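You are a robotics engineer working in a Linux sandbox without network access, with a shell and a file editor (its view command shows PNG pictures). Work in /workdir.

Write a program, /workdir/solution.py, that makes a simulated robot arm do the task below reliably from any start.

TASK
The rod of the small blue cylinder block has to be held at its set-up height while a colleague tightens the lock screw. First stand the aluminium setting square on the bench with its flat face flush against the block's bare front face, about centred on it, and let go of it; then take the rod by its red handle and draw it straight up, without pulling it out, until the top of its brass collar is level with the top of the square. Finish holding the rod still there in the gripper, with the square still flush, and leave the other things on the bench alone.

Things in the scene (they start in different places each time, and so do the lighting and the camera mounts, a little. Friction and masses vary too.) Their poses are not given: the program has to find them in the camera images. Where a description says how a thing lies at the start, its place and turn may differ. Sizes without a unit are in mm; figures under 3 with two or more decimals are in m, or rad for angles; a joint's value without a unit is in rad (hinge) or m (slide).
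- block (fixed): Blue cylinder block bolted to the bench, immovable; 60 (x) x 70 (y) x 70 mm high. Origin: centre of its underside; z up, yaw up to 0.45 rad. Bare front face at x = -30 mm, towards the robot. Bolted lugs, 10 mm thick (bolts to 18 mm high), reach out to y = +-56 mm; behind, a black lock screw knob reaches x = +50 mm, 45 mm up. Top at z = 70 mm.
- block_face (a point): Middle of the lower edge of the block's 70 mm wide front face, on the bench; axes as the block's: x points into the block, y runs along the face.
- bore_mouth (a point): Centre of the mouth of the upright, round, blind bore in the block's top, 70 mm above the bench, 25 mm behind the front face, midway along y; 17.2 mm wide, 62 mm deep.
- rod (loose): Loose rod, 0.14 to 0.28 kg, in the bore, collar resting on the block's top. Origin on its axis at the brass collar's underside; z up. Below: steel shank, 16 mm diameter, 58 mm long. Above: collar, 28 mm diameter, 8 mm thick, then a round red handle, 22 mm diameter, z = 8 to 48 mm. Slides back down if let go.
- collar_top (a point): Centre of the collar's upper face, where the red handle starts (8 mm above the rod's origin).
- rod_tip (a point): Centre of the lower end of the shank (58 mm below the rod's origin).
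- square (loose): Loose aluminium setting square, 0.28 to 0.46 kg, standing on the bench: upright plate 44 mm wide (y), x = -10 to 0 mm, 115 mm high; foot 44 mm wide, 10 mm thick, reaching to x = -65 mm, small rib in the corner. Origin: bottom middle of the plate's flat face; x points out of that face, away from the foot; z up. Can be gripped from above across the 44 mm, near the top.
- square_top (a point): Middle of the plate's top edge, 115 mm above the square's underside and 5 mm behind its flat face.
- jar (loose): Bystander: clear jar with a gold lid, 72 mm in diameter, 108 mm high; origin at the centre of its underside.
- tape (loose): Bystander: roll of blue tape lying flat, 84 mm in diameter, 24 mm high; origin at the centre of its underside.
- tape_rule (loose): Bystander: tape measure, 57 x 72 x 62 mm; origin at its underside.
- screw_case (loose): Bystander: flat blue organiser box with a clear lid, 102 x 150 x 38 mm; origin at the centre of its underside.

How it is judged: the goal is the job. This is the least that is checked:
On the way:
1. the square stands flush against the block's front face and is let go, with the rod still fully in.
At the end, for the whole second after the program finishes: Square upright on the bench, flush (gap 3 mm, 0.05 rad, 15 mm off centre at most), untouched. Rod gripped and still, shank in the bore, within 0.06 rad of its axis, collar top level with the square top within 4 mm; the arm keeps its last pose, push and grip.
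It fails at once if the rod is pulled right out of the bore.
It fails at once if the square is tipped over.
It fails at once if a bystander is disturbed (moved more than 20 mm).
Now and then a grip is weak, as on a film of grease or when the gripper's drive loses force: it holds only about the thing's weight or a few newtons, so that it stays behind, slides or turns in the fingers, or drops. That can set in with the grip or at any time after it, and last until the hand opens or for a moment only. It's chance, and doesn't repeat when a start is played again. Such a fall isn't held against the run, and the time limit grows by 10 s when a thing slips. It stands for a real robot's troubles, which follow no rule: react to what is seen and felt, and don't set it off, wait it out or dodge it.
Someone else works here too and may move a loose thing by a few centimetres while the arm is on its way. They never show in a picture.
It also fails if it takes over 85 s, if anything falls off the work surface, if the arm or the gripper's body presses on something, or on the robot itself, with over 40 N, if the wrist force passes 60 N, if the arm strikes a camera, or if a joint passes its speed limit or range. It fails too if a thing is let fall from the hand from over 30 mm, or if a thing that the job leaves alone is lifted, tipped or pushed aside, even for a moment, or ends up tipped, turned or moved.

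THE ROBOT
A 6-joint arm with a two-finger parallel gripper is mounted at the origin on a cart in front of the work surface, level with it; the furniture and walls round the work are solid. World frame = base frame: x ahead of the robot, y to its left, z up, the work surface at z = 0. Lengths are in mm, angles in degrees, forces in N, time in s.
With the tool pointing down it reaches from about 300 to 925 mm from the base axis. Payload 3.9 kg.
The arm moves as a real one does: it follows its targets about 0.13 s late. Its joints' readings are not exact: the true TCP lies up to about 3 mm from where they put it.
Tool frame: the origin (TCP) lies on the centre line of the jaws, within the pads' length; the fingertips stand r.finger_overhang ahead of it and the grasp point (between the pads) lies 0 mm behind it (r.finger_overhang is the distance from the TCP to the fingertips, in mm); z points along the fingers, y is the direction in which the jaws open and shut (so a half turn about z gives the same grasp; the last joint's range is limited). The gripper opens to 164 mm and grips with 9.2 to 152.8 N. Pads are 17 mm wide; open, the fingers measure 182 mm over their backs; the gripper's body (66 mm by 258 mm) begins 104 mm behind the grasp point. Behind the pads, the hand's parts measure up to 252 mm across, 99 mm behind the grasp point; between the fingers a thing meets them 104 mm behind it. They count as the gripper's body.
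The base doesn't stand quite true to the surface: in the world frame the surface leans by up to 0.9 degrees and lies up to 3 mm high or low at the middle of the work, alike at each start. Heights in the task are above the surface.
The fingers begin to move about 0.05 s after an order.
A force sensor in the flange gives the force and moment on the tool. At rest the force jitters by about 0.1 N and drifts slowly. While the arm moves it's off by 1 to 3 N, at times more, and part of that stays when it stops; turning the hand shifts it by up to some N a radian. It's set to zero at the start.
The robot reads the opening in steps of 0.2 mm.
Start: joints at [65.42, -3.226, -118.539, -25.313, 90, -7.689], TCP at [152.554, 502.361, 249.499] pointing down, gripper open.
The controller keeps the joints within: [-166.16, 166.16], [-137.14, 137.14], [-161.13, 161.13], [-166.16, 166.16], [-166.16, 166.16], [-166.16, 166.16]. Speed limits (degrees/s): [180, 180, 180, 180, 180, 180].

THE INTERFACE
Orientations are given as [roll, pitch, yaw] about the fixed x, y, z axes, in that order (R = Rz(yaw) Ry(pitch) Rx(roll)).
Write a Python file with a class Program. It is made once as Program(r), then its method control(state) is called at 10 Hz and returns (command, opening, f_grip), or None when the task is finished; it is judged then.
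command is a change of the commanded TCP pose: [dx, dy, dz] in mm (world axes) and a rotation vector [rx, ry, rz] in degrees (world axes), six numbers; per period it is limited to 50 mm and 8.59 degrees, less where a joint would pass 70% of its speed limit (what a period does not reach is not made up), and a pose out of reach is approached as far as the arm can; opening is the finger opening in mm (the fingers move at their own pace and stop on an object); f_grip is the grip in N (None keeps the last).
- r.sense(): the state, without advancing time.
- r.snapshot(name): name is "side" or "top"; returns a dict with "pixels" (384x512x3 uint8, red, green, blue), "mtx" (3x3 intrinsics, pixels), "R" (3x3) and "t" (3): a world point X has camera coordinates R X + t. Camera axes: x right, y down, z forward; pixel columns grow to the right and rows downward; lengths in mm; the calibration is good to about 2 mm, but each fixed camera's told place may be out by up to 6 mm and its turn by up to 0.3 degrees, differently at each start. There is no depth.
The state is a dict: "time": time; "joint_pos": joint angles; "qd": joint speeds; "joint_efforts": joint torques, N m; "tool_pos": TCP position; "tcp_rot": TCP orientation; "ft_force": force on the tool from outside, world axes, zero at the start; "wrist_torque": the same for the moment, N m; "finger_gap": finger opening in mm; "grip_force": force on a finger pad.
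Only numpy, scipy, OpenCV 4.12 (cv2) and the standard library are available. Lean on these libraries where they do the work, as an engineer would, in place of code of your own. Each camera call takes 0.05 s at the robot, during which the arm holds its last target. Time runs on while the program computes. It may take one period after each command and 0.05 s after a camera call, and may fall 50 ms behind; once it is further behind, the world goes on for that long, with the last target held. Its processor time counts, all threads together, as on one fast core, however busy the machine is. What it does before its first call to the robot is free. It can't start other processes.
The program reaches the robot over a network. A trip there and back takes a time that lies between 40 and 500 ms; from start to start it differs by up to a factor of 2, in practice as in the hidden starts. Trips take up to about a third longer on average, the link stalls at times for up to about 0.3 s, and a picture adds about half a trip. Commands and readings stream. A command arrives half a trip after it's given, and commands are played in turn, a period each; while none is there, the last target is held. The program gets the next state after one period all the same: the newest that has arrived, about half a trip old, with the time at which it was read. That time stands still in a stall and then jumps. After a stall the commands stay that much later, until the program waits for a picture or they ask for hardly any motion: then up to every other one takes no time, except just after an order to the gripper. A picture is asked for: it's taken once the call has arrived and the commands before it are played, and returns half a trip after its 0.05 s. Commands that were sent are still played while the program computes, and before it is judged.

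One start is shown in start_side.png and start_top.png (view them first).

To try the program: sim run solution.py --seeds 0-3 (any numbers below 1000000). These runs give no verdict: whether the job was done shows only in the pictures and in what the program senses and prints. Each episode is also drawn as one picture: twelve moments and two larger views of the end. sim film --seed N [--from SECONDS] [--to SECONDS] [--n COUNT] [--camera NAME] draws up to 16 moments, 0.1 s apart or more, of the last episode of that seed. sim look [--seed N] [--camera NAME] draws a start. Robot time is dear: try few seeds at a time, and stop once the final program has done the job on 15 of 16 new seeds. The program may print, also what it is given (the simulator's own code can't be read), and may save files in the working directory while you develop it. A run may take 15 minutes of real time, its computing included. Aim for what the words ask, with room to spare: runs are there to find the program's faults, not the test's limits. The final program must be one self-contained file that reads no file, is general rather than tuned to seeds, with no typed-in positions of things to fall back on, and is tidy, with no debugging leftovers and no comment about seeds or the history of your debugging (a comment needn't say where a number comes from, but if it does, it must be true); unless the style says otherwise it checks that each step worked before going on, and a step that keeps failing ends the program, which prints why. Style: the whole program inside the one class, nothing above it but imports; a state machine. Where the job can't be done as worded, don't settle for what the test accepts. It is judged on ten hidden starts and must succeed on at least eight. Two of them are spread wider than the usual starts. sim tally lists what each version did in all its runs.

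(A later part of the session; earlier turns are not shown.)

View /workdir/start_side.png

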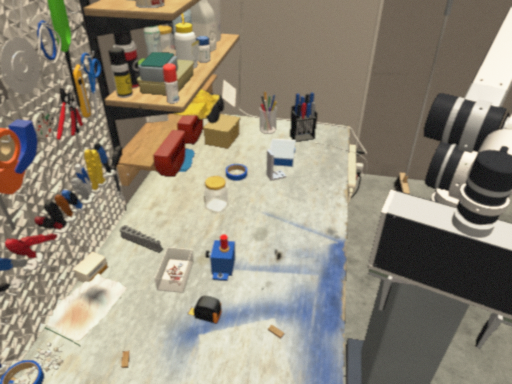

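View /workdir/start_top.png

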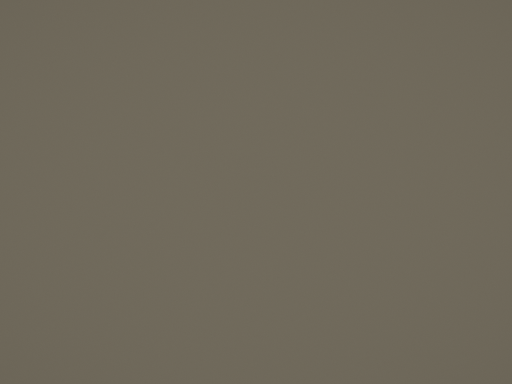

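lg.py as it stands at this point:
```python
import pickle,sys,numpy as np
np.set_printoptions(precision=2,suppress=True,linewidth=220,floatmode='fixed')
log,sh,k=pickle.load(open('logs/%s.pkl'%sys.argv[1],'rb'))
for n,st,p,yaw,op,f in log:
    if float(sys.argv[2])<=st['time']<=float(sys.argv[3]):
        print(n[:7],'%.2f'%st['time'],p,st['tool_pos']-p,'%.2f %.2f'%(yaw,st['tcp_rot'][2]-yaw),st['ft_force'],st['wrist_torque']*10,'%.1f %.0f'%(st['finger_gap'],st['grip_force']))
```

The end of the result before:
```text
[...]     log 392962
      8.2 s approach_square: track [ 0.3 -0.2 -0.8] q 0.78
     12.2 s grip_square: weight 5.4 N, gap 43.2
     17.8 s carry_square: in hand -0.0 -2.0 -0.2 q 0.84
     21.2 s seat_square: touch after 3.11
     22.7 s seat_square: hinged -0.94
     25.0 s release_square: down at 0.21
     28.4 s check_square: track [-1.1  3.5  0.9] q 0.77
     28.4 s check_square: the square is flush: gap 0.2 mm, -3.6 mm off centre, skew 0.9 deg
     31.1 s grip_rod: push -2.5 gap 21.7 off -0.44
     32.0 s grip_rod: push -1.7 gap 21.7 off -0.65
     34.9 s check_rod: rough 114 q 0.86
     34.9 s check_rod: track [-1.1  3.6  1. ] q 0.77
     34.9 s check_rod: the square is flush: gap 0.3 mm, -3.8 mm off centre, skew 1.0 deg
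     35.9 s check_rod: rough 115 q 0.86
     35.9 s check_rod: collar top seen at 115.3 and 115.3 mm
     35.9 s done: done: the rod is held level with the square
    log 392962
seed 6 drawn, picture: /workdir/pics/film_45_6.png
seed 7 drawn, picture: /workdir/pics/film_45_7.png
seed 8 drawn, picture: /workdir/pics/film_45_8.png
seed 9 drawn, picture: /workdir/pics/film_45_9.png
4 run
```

```bash
cd /workdir; python3 lg.py 374848 11.3 16 | cut -c1-170; echo; python3 lg.py 382786 10.2 15| cut -c1-170;echo; python3 lg.py 382786 28 34| cut -c1-170
```

View /workdir/pics/film_41_4.png

```text
grip_sq 11.34 [544.28 101.96  99.68] [ 0.02 -0.14 -5.98] -20.83 -0.01 [-0.21 -2.63  0.04] [-0.78 -0.02 -0.28] 43.4 90
grip_sq 11.43 [544.28 101.96  99.68] [-0.11 -0.10 -5.99] -20.83 -0.01 [ 0.61 -2.30 -0.67] [-0.05 -2.11 -0.29] 43.4 90
grip_sq 11.53 [544.28 101.96  99.68] [-1.17 -0.14 -5.82] -20.83 -0.00 [-0.43 -2.36 -3.59] [-0.52 -0.36 -0.11] 43.4 90
grip_sq 11.63 [544.28 101.96  99.68] [-1.24 -0.20 -4.10] -20.83 -0.00 [-0.38 -2.62 -3.14] [-0.53 -0.28 -0.20] 43.4 90
grip_sq 11.73 [544.28 101.96  99.68] [-0.66 -0.16 -2.00] -20.83 -0.00 [-0.13 -2.60 -3.65] [-0.59 -0.47 -0.24] 43.4 90
grip_sq 11.84 [544.28 101.96  99.68] [-0.32 -0.16 -0.72] -20.83 -0.00 [-0.29 -2.41 -3.91] [-0.51 -0.32 -0.16] 43.4 90
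grip_sq 11.94 [544.28 101.96  99.68] [-0.20 -0.14 -0.26] -20.83 -0.01 [-0.38 -2.33 -3.68] [-0.46 -0.48 -0.25] 43.4 90
grip_sq 12.03 [544.28 101.96  99.68] [-0.12 -0.10 -0.15] -20.83 -0.00 [-0.11 -2.59 -3.88] [-0.53 -0.40 -0.12] 43.4 90
carry_s 12.15 [543.79 100.21  99.67] [ 0.43  1.63 -0.05] -20.70 -0.13 [-0.17 -2.58 -3.70] [-0.59 -0.34 -0.20] 43.4 90
carry_s 12.25 [542.81  96.73  99.66] [1.45 5.10 0.00] -20.45 -0.38 [ 0.13 -2.63 -3.96] [-0.39 -0.40 -0.16] 43.4 90
carry_s 12.34 [541.34  91.50  99.63] [ 2.91 10.34  0.01] -20.07 -0.76 [-0.24 -2.74 -3.91] [-0.43 -0.46 -0.14] 43.4 90
carry_s 12.43 [539.38  84.52  99.59] [ 4.88 17.32  0.07] -19.57 -1.27 [-0.08 -2.89 -3.73] [-0.53 -0.35 -0.25] 43.4 90
carry_s 12.55 [536.93  75.81  99.55] [ 7.40 26.06  0.27] -18.94 -1.89 [-0.34 -2.59 -3.86] [-0.38 -0.39 -0.14] 43.4 90
carry_s 12.64 [533.99  65.35  99.49] [10.46 35.70  0.74] -18.18 -2.51 [ 0.83 -2.33 -3.38] [ 0.37 -1.02 -0.16] 43.4 90
carry_s 12.73 [531.06  54.89  99.44] [12.48 43.40  0.63] -17.42 -3.06 [ 0.01 -1.84 -3.53] [ 0.18 -0.55 -0.09] 43.4 90
carry_s 12.84 [528.12  44.43  99.39] [13.84 48.59  0.51] -16.66 -3.47 [-0.01 -1.39 -3.10] [ 0.13 -0.52 -0.19] 43.4 90
carry_s 12.94 [525.18  33.97  99.33] [14.85 52.40  0.44] -15.91 -3.76 [ 1.11 -1.48 -3.36] [ 0.17 -0.64 -0.16] 43.4 90
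carry_s 13.04 [522.24  23.51  99.28] [15.45 54.51  0.40] -15.15 -3.94 [ 0.33 -1.82 -3.14] [ 0.08 -0.52 -0.11] 43.4 90
carry_s 13.14 [519.30  13.05  99.23] [15.61 55.12  0.35] -14.39 -4.00 [ 0.11 -1.65 -3.58] [-0.23 -0.43 -0.20] 43.4 90
carry_s 13.23 [516.37   2.59  99.17] [15.95 56.13  0.39] -13.63 -4.09 [-0.37 -2.74 -3.44] [-0.47 -0.49 -0.30] 43.4 90
carry_s 13.34 [513.43  -7.87  99.12] [15.69 55.28  0.37] -12.88 -4.03 [-0.29 -2.41 -2.66] [-0.40 -0.37 -0.15] 43.4 90
carry_s 13.44 [510.49 -18.33  99.06] [15.69 55.23  0.38] -12.12 -4.04 [ 0.15 -1.87 -3.35] [-0.49 -0.47 -0.15] 43.4 90
release 13.54 [510.49 -18.33  99.06] [12.74 44.87  0.33] -12.12 -3.27 [-0.74 -2.16 -3.68] [-0.16  0.30 -0.05] 43.8 23
release 13.65 [510.49 -18.33  99.06] [ 9.57 33.53  0.28] -12.12 -2.46 [ 0.75 -1.84 -3.46] [-0.40 -0.35 -0.14] 43.2 90
release 13.73 [510.49 -18.33  99.06] [ 7.12 24.80  0.24] -12.12 -1.83 [-0.37 -2.75 -3.34] [-0.39 -0.27 -0.21] 43.2 90
release 13.84 [510.49 -18.33  98.56] [ 3.97 13.46  0.72] -12.12 -1.00 [ 0.06 -2.43 -3.68] [-0.42 -0.45 -0.06] 43.2 90
release 13.94 [510.49 -18.33  98.06] [1.28 4.27 1.07] -12.12 -0.35 [-0.74 -3.70 -3.30] [-2.80  0.32  0.07] 43.2 90
release 14.03 [510.49 -18.33  97.92] [0.39 1.07 1.22] -12.12 -0.15 [-0.52 -2.76 -3.20] [-1.40 -0.09 -0.07] 43.2 90
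release 14.14 [510.49 -18.33  97.91] [0.10 0.16 1.22] -12.12 -0.03 [-0.02 -2.01 -3.45] [-0.54 -0.42 -0.12] 43.2 90
release 14.24 [510.49 -18.33  97.90] [0.07 0.10 1.22] -12.12 -0.00 [ 0.05 -1.70 -3.65] [-0.35 -0.35 -0.16] 43.2 90
release 14.34 [510.49 -18.33  97.90] [0.22 0.06 1.32] -12.12 0.00 [ 0.25 -1.55 -3.32] [-0.27 -0.48 -0.15] 43.2 90
release 14.43 [510.49 -18.33  97.69] [0.26 0.05 1.22] -12.12 0.01 [ 0.54 -1.86 -3.23] [-0.38 -0.40 -0.13] 43.2 90
release 14.54 [510.49 -18.33  97.21] [0.15 0.07 1.22] -12.12 0.01 [-0.21 -1.91 -3.24] [-0.24 -0.27 -0.22] 43.2 90
release 14.63 [510.49 -18.33  97.11] [0.25 0.06 1.22] -12.12 0.01 [-0.15 -1.89 -2.10] [ 0.06 -0.69 -0.12] 43.2 90
release 14.73 [510.49 -18.33  97.00] [ 0.20 -0.04  1.22] -12.12 -0.01 [-0.09 -1.71 -1.51] [ 0.13 -0.56 -0.14] 43.2 90
release 14.84 [510.49 -18.33  98.20] [ 0.28 -0.03  0.00] -12.12 0.00 [-0.31 -2.10 -1.39] [-0.03 -0.79 -0.24] 43.2 90
release 14.93 [510.49 -18.33  98.20] [ 0.33 -0.06 -0.15] -12.12 -0.00 [ 0.11 -2.09 -0.11] [-0.10 -0.68 -0.26] 43.2 90
release 15.05 [510.49 -18.33  98.20] [ 0.58 -0.11 -0.31] -12.12 -0.01 [ 0.36 -2.90  1.82] [-0.33 -1.17 -0.27] 43.2 90
release 15.14 [510.49 -18.33  98.20] [ 0.59 -0.14 -0.49] -12.12 -0.01 [ 0.79 -2.57  3.24] [-0.38 -1.39 -0.31] 43.2 90
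release 15.24 [510.49 -18.33  98.20] [ 0.58 -0.13 -0.55] -12.12 -0.01 [ 0.67 -2.61  3.95] [-0.38 -1.30 -0.14] 43.2 90
release 15.33 [510.49 -18.33  98.20] [ 0.24 -0.05 -0.60] -12.12 -0.01 [ 1.16 -2.65  3.57] [-0.07 -1.40 -0.34] 43.2 90
release 15.44 [510.49 -18.33  98.20] [-0.24  0.06 -0.62] -12.12 -0.01 [ 1.06 -3.24  2.90] [-0.06 -1.45 -0.30] 43.2 90
release 15.55 [510.49 -18.33  98.20] [-0.54  0.08 -0.71] -12.12 -0.01 [ 0.34 -2.33 -1.04] [-0.33 -0.24 -0.05] 46.7 0
release 15.63 [510.49 -18.33 101.19] [-0.62  0.11 -3.71] -12.12 -0.00 [ 0.33 -2.46 -0.31] [-0.55 -0.36 -0.10] 57.1 0
release 15.74 [510.49 -18.33 107.18] [-0.60  0.07 -9.58] -12.12 -0.00 [ 0.70 -2.37 -0.72] [-0.51 -0.21 -0.18] 63.4 0
release 15.82 [510.49 -18.33 116.15] [ -0.54   0.06 -18.45] -12.12 -0.01 [ 0.71 -2.86 -0.29] [-0.50 -0.33 -0.17] 63.8 0
release 15.93 [510.49 -18.33 128.12] [ -0.53   0.09 -30.36] -12.12 -0.00 [ 0.50 -2.58 -0.37] [-0.49 -0.22 -0.11] 64.0 0

grip_sq 10.25 [ 637.27 -163.84   92.40] [-0.01 -0.28  0.10] -15.49 -0.02 [1.26 5.88 0.48] [ 1.67 -0.56 -0.50] 56.0 0
grip_sq 10.34 [ 637.27 -163.84   92.40] [-0.04 -0.32  0.07] -15.49 -0.02 [1.31 5.60 0.37] [ 1.55 -0.49 -0.64] 56.0 0
grip_sq 10.45 [ 637.27 -163.84   92.40] [-0.03 -0.22  0.06] -15.49 -0.01 [0.97 5.73 0.38] [ 1.51 -0.53 -0.66] 56.0 0
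grip_sq 10.55 [ 637.27 -163.84   92.40] [-0.06 -0.11 -0.01] -15.49 -0.01 [1.25 5.81 0.77] [ 1.68 -0.48 -0.45] 56.0 0
grip_sq 10.64 [ 637.27 -163.84   92.40] [-0.03 -0.05 -0.01] -15.49 -0.00 [1.31 5.85 0.55] [ 1.61 -0.53 -0.57] 54.9 0
grip_sq 10.74 [ 637.27 -163.84   92.40] [ 0.03 -0.07  0.05] -15.49 -0.00 [ 2.05  5.78 -0.13] [ 3.82 -2.32 -0.95] 44.1 12
grip_sq 10.83 [ 637.27 -163.84   92.40] [0.06 0.06 0.04] -15.49 0.00 [1.24 5.28 0.80] [ 0.95 -0.80 -0.50] 44.1 10
grip_sq 10.94 [ 637.27 -163.84   92.40] [ 0.03  0.03 -0.03] -15.49 0.00 [0.79 5.35 0.38] [ 0.38  0.09 -0.36] 43.8 10
grip_sq 11.04 [ 637.27 -163.84   92.40] [0.02 0.03 0.00] -15.49 -0.00 [0.68 6.00 0.14] [ 2.52 -0.63 -0.70] 43.8 8
grip_sq 11.14 [ 637.27 -163.84   93.07] [ 0.03  0.07 -0.70] -15.49 0.00 [1.22 5.89 0.12] [ 2.51 -0.73 -0.57] 43.8 8
grip_sq 11.24 [ 637.27 -163.84   94.40] [ 0.05  0.08 -1.97] -15.49 0.00 [0.79 6.09 0.13] [ 2.37 -0.73 -0.65] 43.8 8
grip_sq 11.33 [ 637.27 -163.84   96.40] [ 0.01  0.06 -4.02] -15.49 0.00 [1.20 5.96 0.27] [ 2.54 -0.59 -0.67] 43.8 8
grip_sq 11.44 [ 637.27 -163.84   97.73] [ 0.06  0.04 -5.31] -15.49 -0.00 [0.90 6.02 0.30] [ 2.43 -0.77 -0.75] 43.8 8
grip_sq 11.55 [ 637.27 -163.84   98.40] [ 0.09  0.08 -5.95] -15.49 0.01 [1.27 5.89 0.34] [ 2.43 -0.64 -0.59] 43.8 8
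grip_sq 11.65 [ 637.27 -163.84   98.40] [-0.08  0.12 -6.06] -15.49 0.00 [1.77 5.40 0.59] [ 1.55 -1.88 -0.77] 43.8 8
grip_sq 11.74 [ 637.27 -163.84   98.40] [-0.70  0.33 -5.85] -15.49 0.00 [ 1.82  5.88 -0.40] [ 1.64 -1.78 -0.77] 43.8 8
grip_sq 11.85 [ 637.27 -163.84   98.40] [-1.02  0.46 -4.21] -15.49 0.00 [ 1.25  5.65 -0.43] [ 2.26 -0.64 -0.66] 43.8 8
grip_sq 11.94 [ 637.27 -163.84   98.40] [-0.59  0.33 -2.28] -15.49 0.00 [ 1.58  5.70 -0.40] [ 2.54 -0.64 -0.65] 43.8 8
grip_sq 12.03 [ 637.27 -163.84   98.40] [-0.34  0.19 -1.06] -15.49 -0.00 [ 1.38  5.89 -0.98] [ 2.75 -0.79 -0.65] 43.8 8
grip_sq 12.14 [ 637.27 -163.84   98.40] [-0.19  0.12 -0.38] -15.49 -0.00 [ 1.55  5.84 -1.10] [ 2.90 -0.72 -0.62] 43.8 8
grip_sq 12.23 [ 637.27 -163.84   98.40] [-0.17  0.10 -0.28] -15.49 -0.00 [ 1.41  6.36 -1.22] [ 2.94 -0.66 -0.63] 43.8 8
release 12.35 [ 637.27 -163.84   98.40] [-0.09  0.09 -0.12] -15.49 0.00 [ 1.53  6.42 -1.08] [ 3.01 -0.62 -0.63] 43.8 8
release 12.44 [ 637.27 -163.84   98.40] [-0.06  0.11 -0.13] -15.49 0.01 [ 1.27  6.38 -0.98] [ 3.03 -0.47 -0.66] 43.8 8
release 12.54 [ 637.27 -163.84   98.40] [-0.02  0.05 -0.07] -15.49 0.00 [ 1.46  6.06 -1.12] [ 3.07 -0.54 -0.50] 43.8 8
release 12.63 [ 637.27 -163.84   97.90] [-0.00  0.05  0.47] -15.49 -0.00 [ 1.47  6.32 -1.01] [ 3.16 -0.45 -0.52] 43.8 8
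release 12.74 [ 637.27 -163.84   97.40] [-0.01  0.07  0.93] -15.49 0.00 [ 1.53  6.22 -1.17] [ 3.21 -0.52 -0.60] 43.8 8
release 12.84 [ 637.27 -163.84   97.40] [0.01 0.08 0.98] -15.49 0.00 [ 1.45  6.26 -1.05] [ 3.14 -0.45 -0.66] 43.8 8
release 12.94 [ 637.27 -163.84   97.40] [-0.00  0.09  0.97] -15.49 -0.00 [ 1.24  6.26 -1.08] [ 3.19 -0.47 -0.57] 43.8 8
release 13.03 [ 637.27 -163.84   97.40] [0.02 0.06 0.98] -15.49 0.00 [ 1.36  6.60 -1.00] [ 3.02 -0.39 -0.59] 43.8 8
release 13.13 [ 637.27 -163.84   97.39] [-0.01  0.10  0.97] -15.49 0.01 [ 1.25  6.14 -0.94] [ 3.16 -0.40 -0.63] 43.8 8
release 13.24 [ 637.27 -163.84   97.39] [ 0.28 -0.07  1.16] -15.49 0.00 [ 1.17  6.57 -0.65] [ 3.38 -0.23 -0.50] 43.8 8
release 13.32 [ 637.27 -163.84   97.39] [ 0.47 -0.16  1.12] -15.49 0.00 [1.10 6.48 0.80] [ 3.17 -0.03 -0.57] 43.8 8
release 13.44 [ 637.27 -163.84   97.28] [ 0.47 -0.21  0.97] -15.49 0.00 [1.43 6.45 0.79] [ 3.19 -0.30 -0.66] 43.8 8
release 13.55 [ 637.27 -163.84   97.12] [ 0.49 -0.18  0.97] -15.49 0.00 [1.48 6.17 0.57] [ 2.65 -0.83 -0.59] 43.8 8
release 13.63 [ 637.27 -163.84   97.03] [ 0.50 -0.20  0.97] -15.49 0.00 [1.64 6.26 0.83] [ 2.73 -1.13 -0.61] 43.8 8
release 13.74 [ 637.27 -163.84   96.91] [ 0.46 -0.18  0.97] -15.49 0.01 [1.79 6.28 0.70] [ 2.74 -1.23 -0.53] 43.8 8
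release 13.84 [ 637.27 -163.84   96.71] [ 0.30 -0.13  0.97] -15.49 0.00 [2.10 5.95 0.64] [ 2.47 -1.78 -0.55] 43.8 8
release 13.95 [ 637.27 -163.84   96.52] [ 0.17 -0.10  0.97] -15.49 0.00 [1.70 6.32 0.83] [ 2.52 -1.49 -0.53] 43.8 8
release 14.04 [ 637.27 -163.84   97.26] [ 0.10 -0.04  0.00] -15.49 0.00 [1.96 6.49 1.06] [ 2.44 -1.33 -0.54] 43.8 8
release 14.15 [ 637.27 -163.84   97.26] [ 0.02 -0.00 -0.20] -15.49 0.00 [1.74 5.93 1.01] [ 2.34 -1.15 -0.46] 43.8 8
release 14.24 [ 637.27 -163.84   97.26] [ 0.01 -0.03 -0.31] -15.49 0.00 [1.68 5.97 0.75] [ 2.49 -1.08 -0.62] 43.8 8
release 14.35 [ 637.27 -163.84   97.26] [-0.03 -0.03 -0.53] -15.49 -0.00 [1.80 6.07 0.94] [ 2.40 -0.94 -0.61] 43.8 8
release 14.43 [ 637.27 -163.84   97.26] [-0.01 -0.02 -0.58] -15.49 0.00 [1.65 5.92 0.98] [ 2.48 -1.22 -0.52] 43.8 8
release 14.54 [ 637.27 -163.84   97.26] [-0.03 -0.04 -0.64] -15.49 -0.00 [1.47 6.26 0.46] [ 2.53 -1.17 -0.59] 43.8 8
release 14.64 [ 637.27 -163.84   97.26] [-0.12  0.02 -0.71] -15.49 0.00 [1.92 6.32 0.62] [ 2.24 -1.75 -0.62] 43.8 8
release 14.74 [ 637.27 -163.84   97.26] [-0.30  0.03 -0.83] -15.49 0.00 [ 1.33  5.86 -0.24] [ 1.68 -0.63 -0.60] 44.9 0
release 14.83 [ 637.27 -163.84   99.19] [-0.37  0.04 -2.71] -15.49 0.00 [1.51 5.96 0.34] [ 1.78 -0.66 -0.56] 55.3 0
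release 14.93 [ 637.27 -163.84  103.04] [-0.31  0.03 -6.34] -15.49 -0.00 [1.70 5.95 0.09] [ 1.52 -0.66 -0.55] 62.9 0

seat_sq 28.00 [576.15 101.58  96.20] [-1.18  0.44 -0.00] -22.75 -0.00 [ 1.23  6.43 -2.94] [ 1.76 -0.96 -0.69] 43.2 90
seat_sq 28.10 [576.23 101.55  96.20] [-1.18  0.45 -0.01] -22.75 0.00 [ 1.21  6.09 -2.78] [ 1.59 -0.81 -0.62] 43.2 90
seat_sq 28.20 [576.24 101.54  96.20] [-1.17  0.46 -0.03] -22.75 0.00 [ 0.89  5.91 -3.19] [ 1.76 -0.77 -0.63] 43.2 90
seat_sq 28.30 [576.46 101.45  96.20] [-1.17  0.46 -0.05] -22.75 0.00 [ 1.06  5.80 -3.29] [ 1.78 -0.83 -0.68] 43.2 90
seat_sq 28.38 [576.81 101.31  96.20] [-1.17  0.46 -0.02] -22.75 0.00 [ 1.18  6.05 -3.03] [ 1.68 -0.44 -0.70] 43.2 90
seat_sq 28.50 [577.01 101.22  96.20] [-1.19  0.43 -0.15] -22.75 0.01 [ 0.41  6.14 -2.89] [ 3.44  3.20 -0.95] 43.2 90
seat_sq 28.59 [577.05 101.21  96.20] [-1.19  0.42 -0.25] -22.75 0.01 [-0.59  6.65 -2.58] [ 4.17  5.50 -1.12] 43.2 90
seat_sq 28.70 [577.09 101.19  96.20] [-1.19  0.41 -0.25] -22.75 0.00 [-1.62  6.74 -2.21] [ 4.75  8.13 -1.36] 43.2 90
seat_sq 28.80 [577.09 101.19  96.20] [-1.18  0.43 -0.36] -22.75 0.01 [-3.19  7.63 -2.33] [ 6.77 12.19 -1.71] 43.2 90
seat_sq 28.90 [577.09 101.19  96.20] [-1.05  0.37 -0.49] -22.75 0.01 [-4.65  8.08 -2.03] [ 7.78 16.77 -2.08] 43.2 90
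seat_sq 29.00 [577.09 101.19  96.20] [-1.02  0.36 -0.61] -22.75 0.00 [-5.43  8.33 -1.90] [ 8.72 19.15 -2.21] 43.2 90
seat_sq 29.10 [577.09 101.19  96.20] [-0.99  0.39 -0.68] -22.75 0.01 [-5.67  8.81 -1.50] [ 9.00 19.91 -2.36] 43.2 90
seat_sq 29.20 [577.14 101.17  96.20] [-1.04  0.41 -0.72] -22.90 0.16 [-5.91  8.80 -1.78] [ 9.12 20.51 -2.32] 43.2 90
seat_sq 29.31 [577.20 101.14  96.20] [-1.09  0.41 -0.74] -23.05 0.31 [-6.08  8.62 -1.55] [ 9.03 20.83 -2.48] 43.2 90
seat_sq 29.41 [577.25 101.12  96.20] [-1.14  0.43 -0.73] -23.20 0.46 [-6.09  8.42 -1.65] [ 9.06 21.01 -2.43] 43.2 90
seat_sq 29.51 [577.30 101.10  96.20] [-1.17  0.48 -0.73] -23.35 0.61 [-6.19  8.77 -1.61] [ 8.88 20.98 -2.39] 43.2 90
seat_sq 29.61 [577.35 101.08  96.20] [-1.25  0.51 -0.77] -23.50 0.76 [-6.06  8.71 -1.33] [ 8.97 20.97 -2.45] 43.2 90
seat_sq 29.69 [577.41 101.05  96.20] [-1.30  0.55 -0.74] -23.65 0.91 [-5.86  8.67 -1.62] [ 9.02 20.74 -2.45] 43.2 90
seat_sq 29.81 [577.46 101.03  96.20] [-1.31  0.58 -0.77] -23.80 0.90 [-6.27  8.84 -1.92] [ 8.64 20.87 -2.47] 43.2 90
seat_sq 29.89 [577.51 101.01  96.20] [-1.27  0.56 -0.72] -23.95 0.93 [-6.16  8.41 -1.54] [ 9.09 21.08 -2.41] 43.2 90
seat_sq 30.00 [577.56 100.98  96.20] [-1.27  0.57 -0.72] -24.10 0.91 [-5.80  8.81 -1.88] [ 9.61 20.97 -2.43] 43.2 90
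seat_sq 30.10 [577.62 100.96  96.20] [-1.28  0.57 -0.76] -24.25 0.91 [-6.03  9.32 -1.66] [ 9.66 21.12 -2.41] 43.2 90
seat_sq 30.20 [577.67 100.93  96.20] [-1.27  0.61 -0.73] -24.40 0.91 [-6.07  9.08 -1.93] [ 9.85 20.88 -2.38] 43.2 90
seat_sq 30.30 [577.72 100.91  96.20] [-1.28  0.60 -0.77] -24.55 0.91 [-5.79  9.37 -1.97] [10.09 20.91 -2.50] 43.2 90
seat_sq 30.40 [577.77 100.89  96.20] [-1.24  0.61 -0.71] -24.70 0.91 [-5.94  9.45 -2.31] [10.18 20.71 -2.38] 43.2 90
seat_sq 30.49 [577.83 100.86  96.20] [-1.26  0.66 -0.74] -24.85 0.93 [-5.61  9.82 -2.15] [10.45 20.61 -2.44] 43.2 90
seat_sq 30.59 [577.88 100.84  96.20] [-1.28  0.72 -0.73] -25.00 0.93 [-5.83  9.87 -2.08] [10.55 20.71 -2.42] 43.2 90
seat_sq 30.70 [577.93 100.81  96.20] [-1.27  0.65 -0.75] -25.15 0.91 [-5.95 10.14 -2.10] [10.77 20.80 -2.38] 43.2 90
seat_sq 30.81 [577.98 100.79  96.20] [-1.28  0.74 -0.74] -25.30 0.91 [-6.25  9.69 -1.84] [10.92 20.93 -2.46] 43.2 90
seat_sq 30.89 [578.04 100.76  96.20] [-1.28  0.75 -0.72] -25.45 0.94 [-6.17  9.95 -2.16] [11.04 21.19 -2.40] 43.2 90
seat_sq 31.01 [578.09 100.74  96.20] [-1.31  0.76 -0.77] -25.60 0.91 [-6.21  9.82 -2.61] [11.12 20.73 -1.95] 43.2 90
seat_sq 31.11 [576.60 101.57  95.38] [ 0.18 -0.08 -0.00] -24.83 0.00 [-6.24  9.79 -2.42] [11.19 21.62 -1.03] 43.2 90
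seat_sq 31.19 [576.60 101.57  95.38] [ 0.21 -0.06  0.01] -24.83 -0.10 [-6.17  9.64 -2.52] [11.24 21.87  0.23] 43.2 90
seat_sq 31.30 [576.60 101.57  95.38] [ 0.21 -0.07 -0.04] -24.83 -0.25 [-6.71  9.84 -2.31] [11.57 23.02  0.66] 43.2 90
seat_sq 31.38 [576.60 101.57  95.38] [ 0.17 -0.02 -0.11] -24.83 -0.37 [-7.52  9.70 -2.15] [11.66 23.87  0.91] 43.2 90
seat_sq 31.50 [576.60 101.57  95.38] [ 0.17 -0.02 -0.14] -24.83 -0.50 [-7.34  9.55 -2.00] [11.86 24.74  0.94] 43.2 90
release 31.61 [576.60 101.57  95.38] [ 0.12 -0.04 -0.19] -24.83 -0.24 [-5.66  8.49 -2.54] [ 8.55 19.51  0.57] 43.2 90
release 31.68 [576.60 101.57  95.38] [ 0.15 -0.05 -0.16] -24.83 -0.11 [-4.67  8.23 -2.52] [ 7.40 17.07  0.17] 43.2 90
release 31.80 [576.60 101.57  95.38] [ 0.15 -0.03 -0.16] -24.83 -0.04 [-4.57  8.00 -3.19] [ 7.14 16.46 -0.44] 43.2 90
release 31.89 [576.60 101.57  94.88] [ 0.12 -0.03  0.31] -24.83 -0.03 [-4.82  7.82 -2.58] [ 7.18 16.55 -0.57] 43.2 90
release 32.00 [576.60 101.57  94.41] [ 0.14 -0.04  0.81] -24.83 -0.04 [-4.80  7.81 -2.40] [ 7.12 16.69 -0.61] 43.2 90
release 32.10 [576.60 101.57  94.40] [ 0.11 -0.05  0.81] -24.83 -0.04 [-4.55  8.06 -2.53] [ 7.00 16.60 -0.51] 43.2 90
release 32.20 [576.60 101.57  94.39] [ 0.12 -0.08  0.81] -24.83 -0.03 [-4.71  7.98 -2.37] [ 7.07 16.71 -0.61] 43.2 90
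release 32.29 [576.60 101.57  94.39] [ 0.12 -0.05  0.81] -24.83 -0.04 [-5.12  7.90 -2.66] [ 6.90 17.11 -0.49] 43.2 90
release 32.40 [576.60 101.57  94.26] [ 0.18 -0.03  0.81] -24.83 -0.03 [-5.09  8.95 -2.33] [ 9.17 18.34 -0.62] 43.2 90
release 32.49 [576.60 101.57  93.88] [ 0.12 -0.05  0.81] -24.83 -0.03 [-5.22  8.48 -2.66] [ 9.21 17.78 -0.57] 43.2 90
release 32.60 [576.60 101.57  93.64] [ 0.12 -0.04  0.81] -24.83 -0.03 [-5.21  8.63 -2.21] [ 9.07 17.82 -0.66] 43.2 90
release 32.70 [576.60 101.57  93.61] [ 0.14 -0.03  0.81] -24.83 -0.03 [-5.02  8.75 -2.05] [ 9.18 17.97 -0.57] 43.2 90
release 32.80 [576.60 101.57  93.61] [ 0.17 -0.02  0.84] -24.83 -0.04 [-5.17  8.93 -2.29] [ 9.22 18.08 -0.63] 43.2 90
release 32.91 [576.60 101.57  93.51] [ 0.15 -0.04  0.81] -24.83 -0.03 [-5.58  8.81 -1.98] [ 9.28 18.24 -0.54] 43.2 90
release 33.01 [576.60 101.57  93.23] [ 0.16 -0.01  0.81] -24.83 -0.03 [-5.18  8.61 -2.25] [ 9.30 18.06 -0.57] 43.2 90
release 33.10 [576.60 101.57  93.01] [ 0.13 -0.02  0.81] -24.83 -0.03 [-5.36  8.52 -2.17] [ 9.02 18.07 -0.56] 43.2 90
release 33.19 [576.60 101.57  92.90] [ 0.17 -0.02  0.81] -24.83 -0.03 [-5.18  8.72 -2.29] [ 9.07 18.05 -0.53] 43.2 90
release 33.30 [576.60 101.57  92.84] [ 0.15 -0.05  0.81] -24.83 -0.03 [-5.53  8.61 -1.24] [ 9.04 19.37 -0.49] 43.2 90
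release 33.41 [576.60 101.57  93.62] [ 0.16 -0.03  0.00] -24.83 -0.03 [-7.37  8.47  0.79] [ 8.88 23.77 -0.57] 43.2 90
release 33.50 [576.60 101.57  93.62] [ 0.19 -0.02 -0.06] -24.83 -0.03 [-10.75   8.36   4.82] [ 9.11 32.57 -0.80] 43.2 90
release 33.60 [576.60 101.57  93.62] [ 0.25 -0.03 -0.06] -24.83 -0.03 [-13.63   8.58   8.99] [ 9.80 41.06 -0.73] 43.2 90
release 33.70 [576.60 101.57  93.62] [ 0.25 -0.00 -0.12] -24.83 -0.03 [-15.08   8.74  11.37] [10.29 46.04 -0.79] 43.2 90
release 33.81 [576.60 101.57  93.62] [ 0.26  0.02 -0.08] -24.83 -0.03 [-15.78   8.97  12.19] [10.42 47.95 -0.78] 43.2 90
release 33.89 [576.60 101.57  93.62] [ 0.29  0.02 -0.10] -24.83 -0.03 [-15.60   8.80  12.01] [10.40 47.84 -0.68] 43.2 90
```

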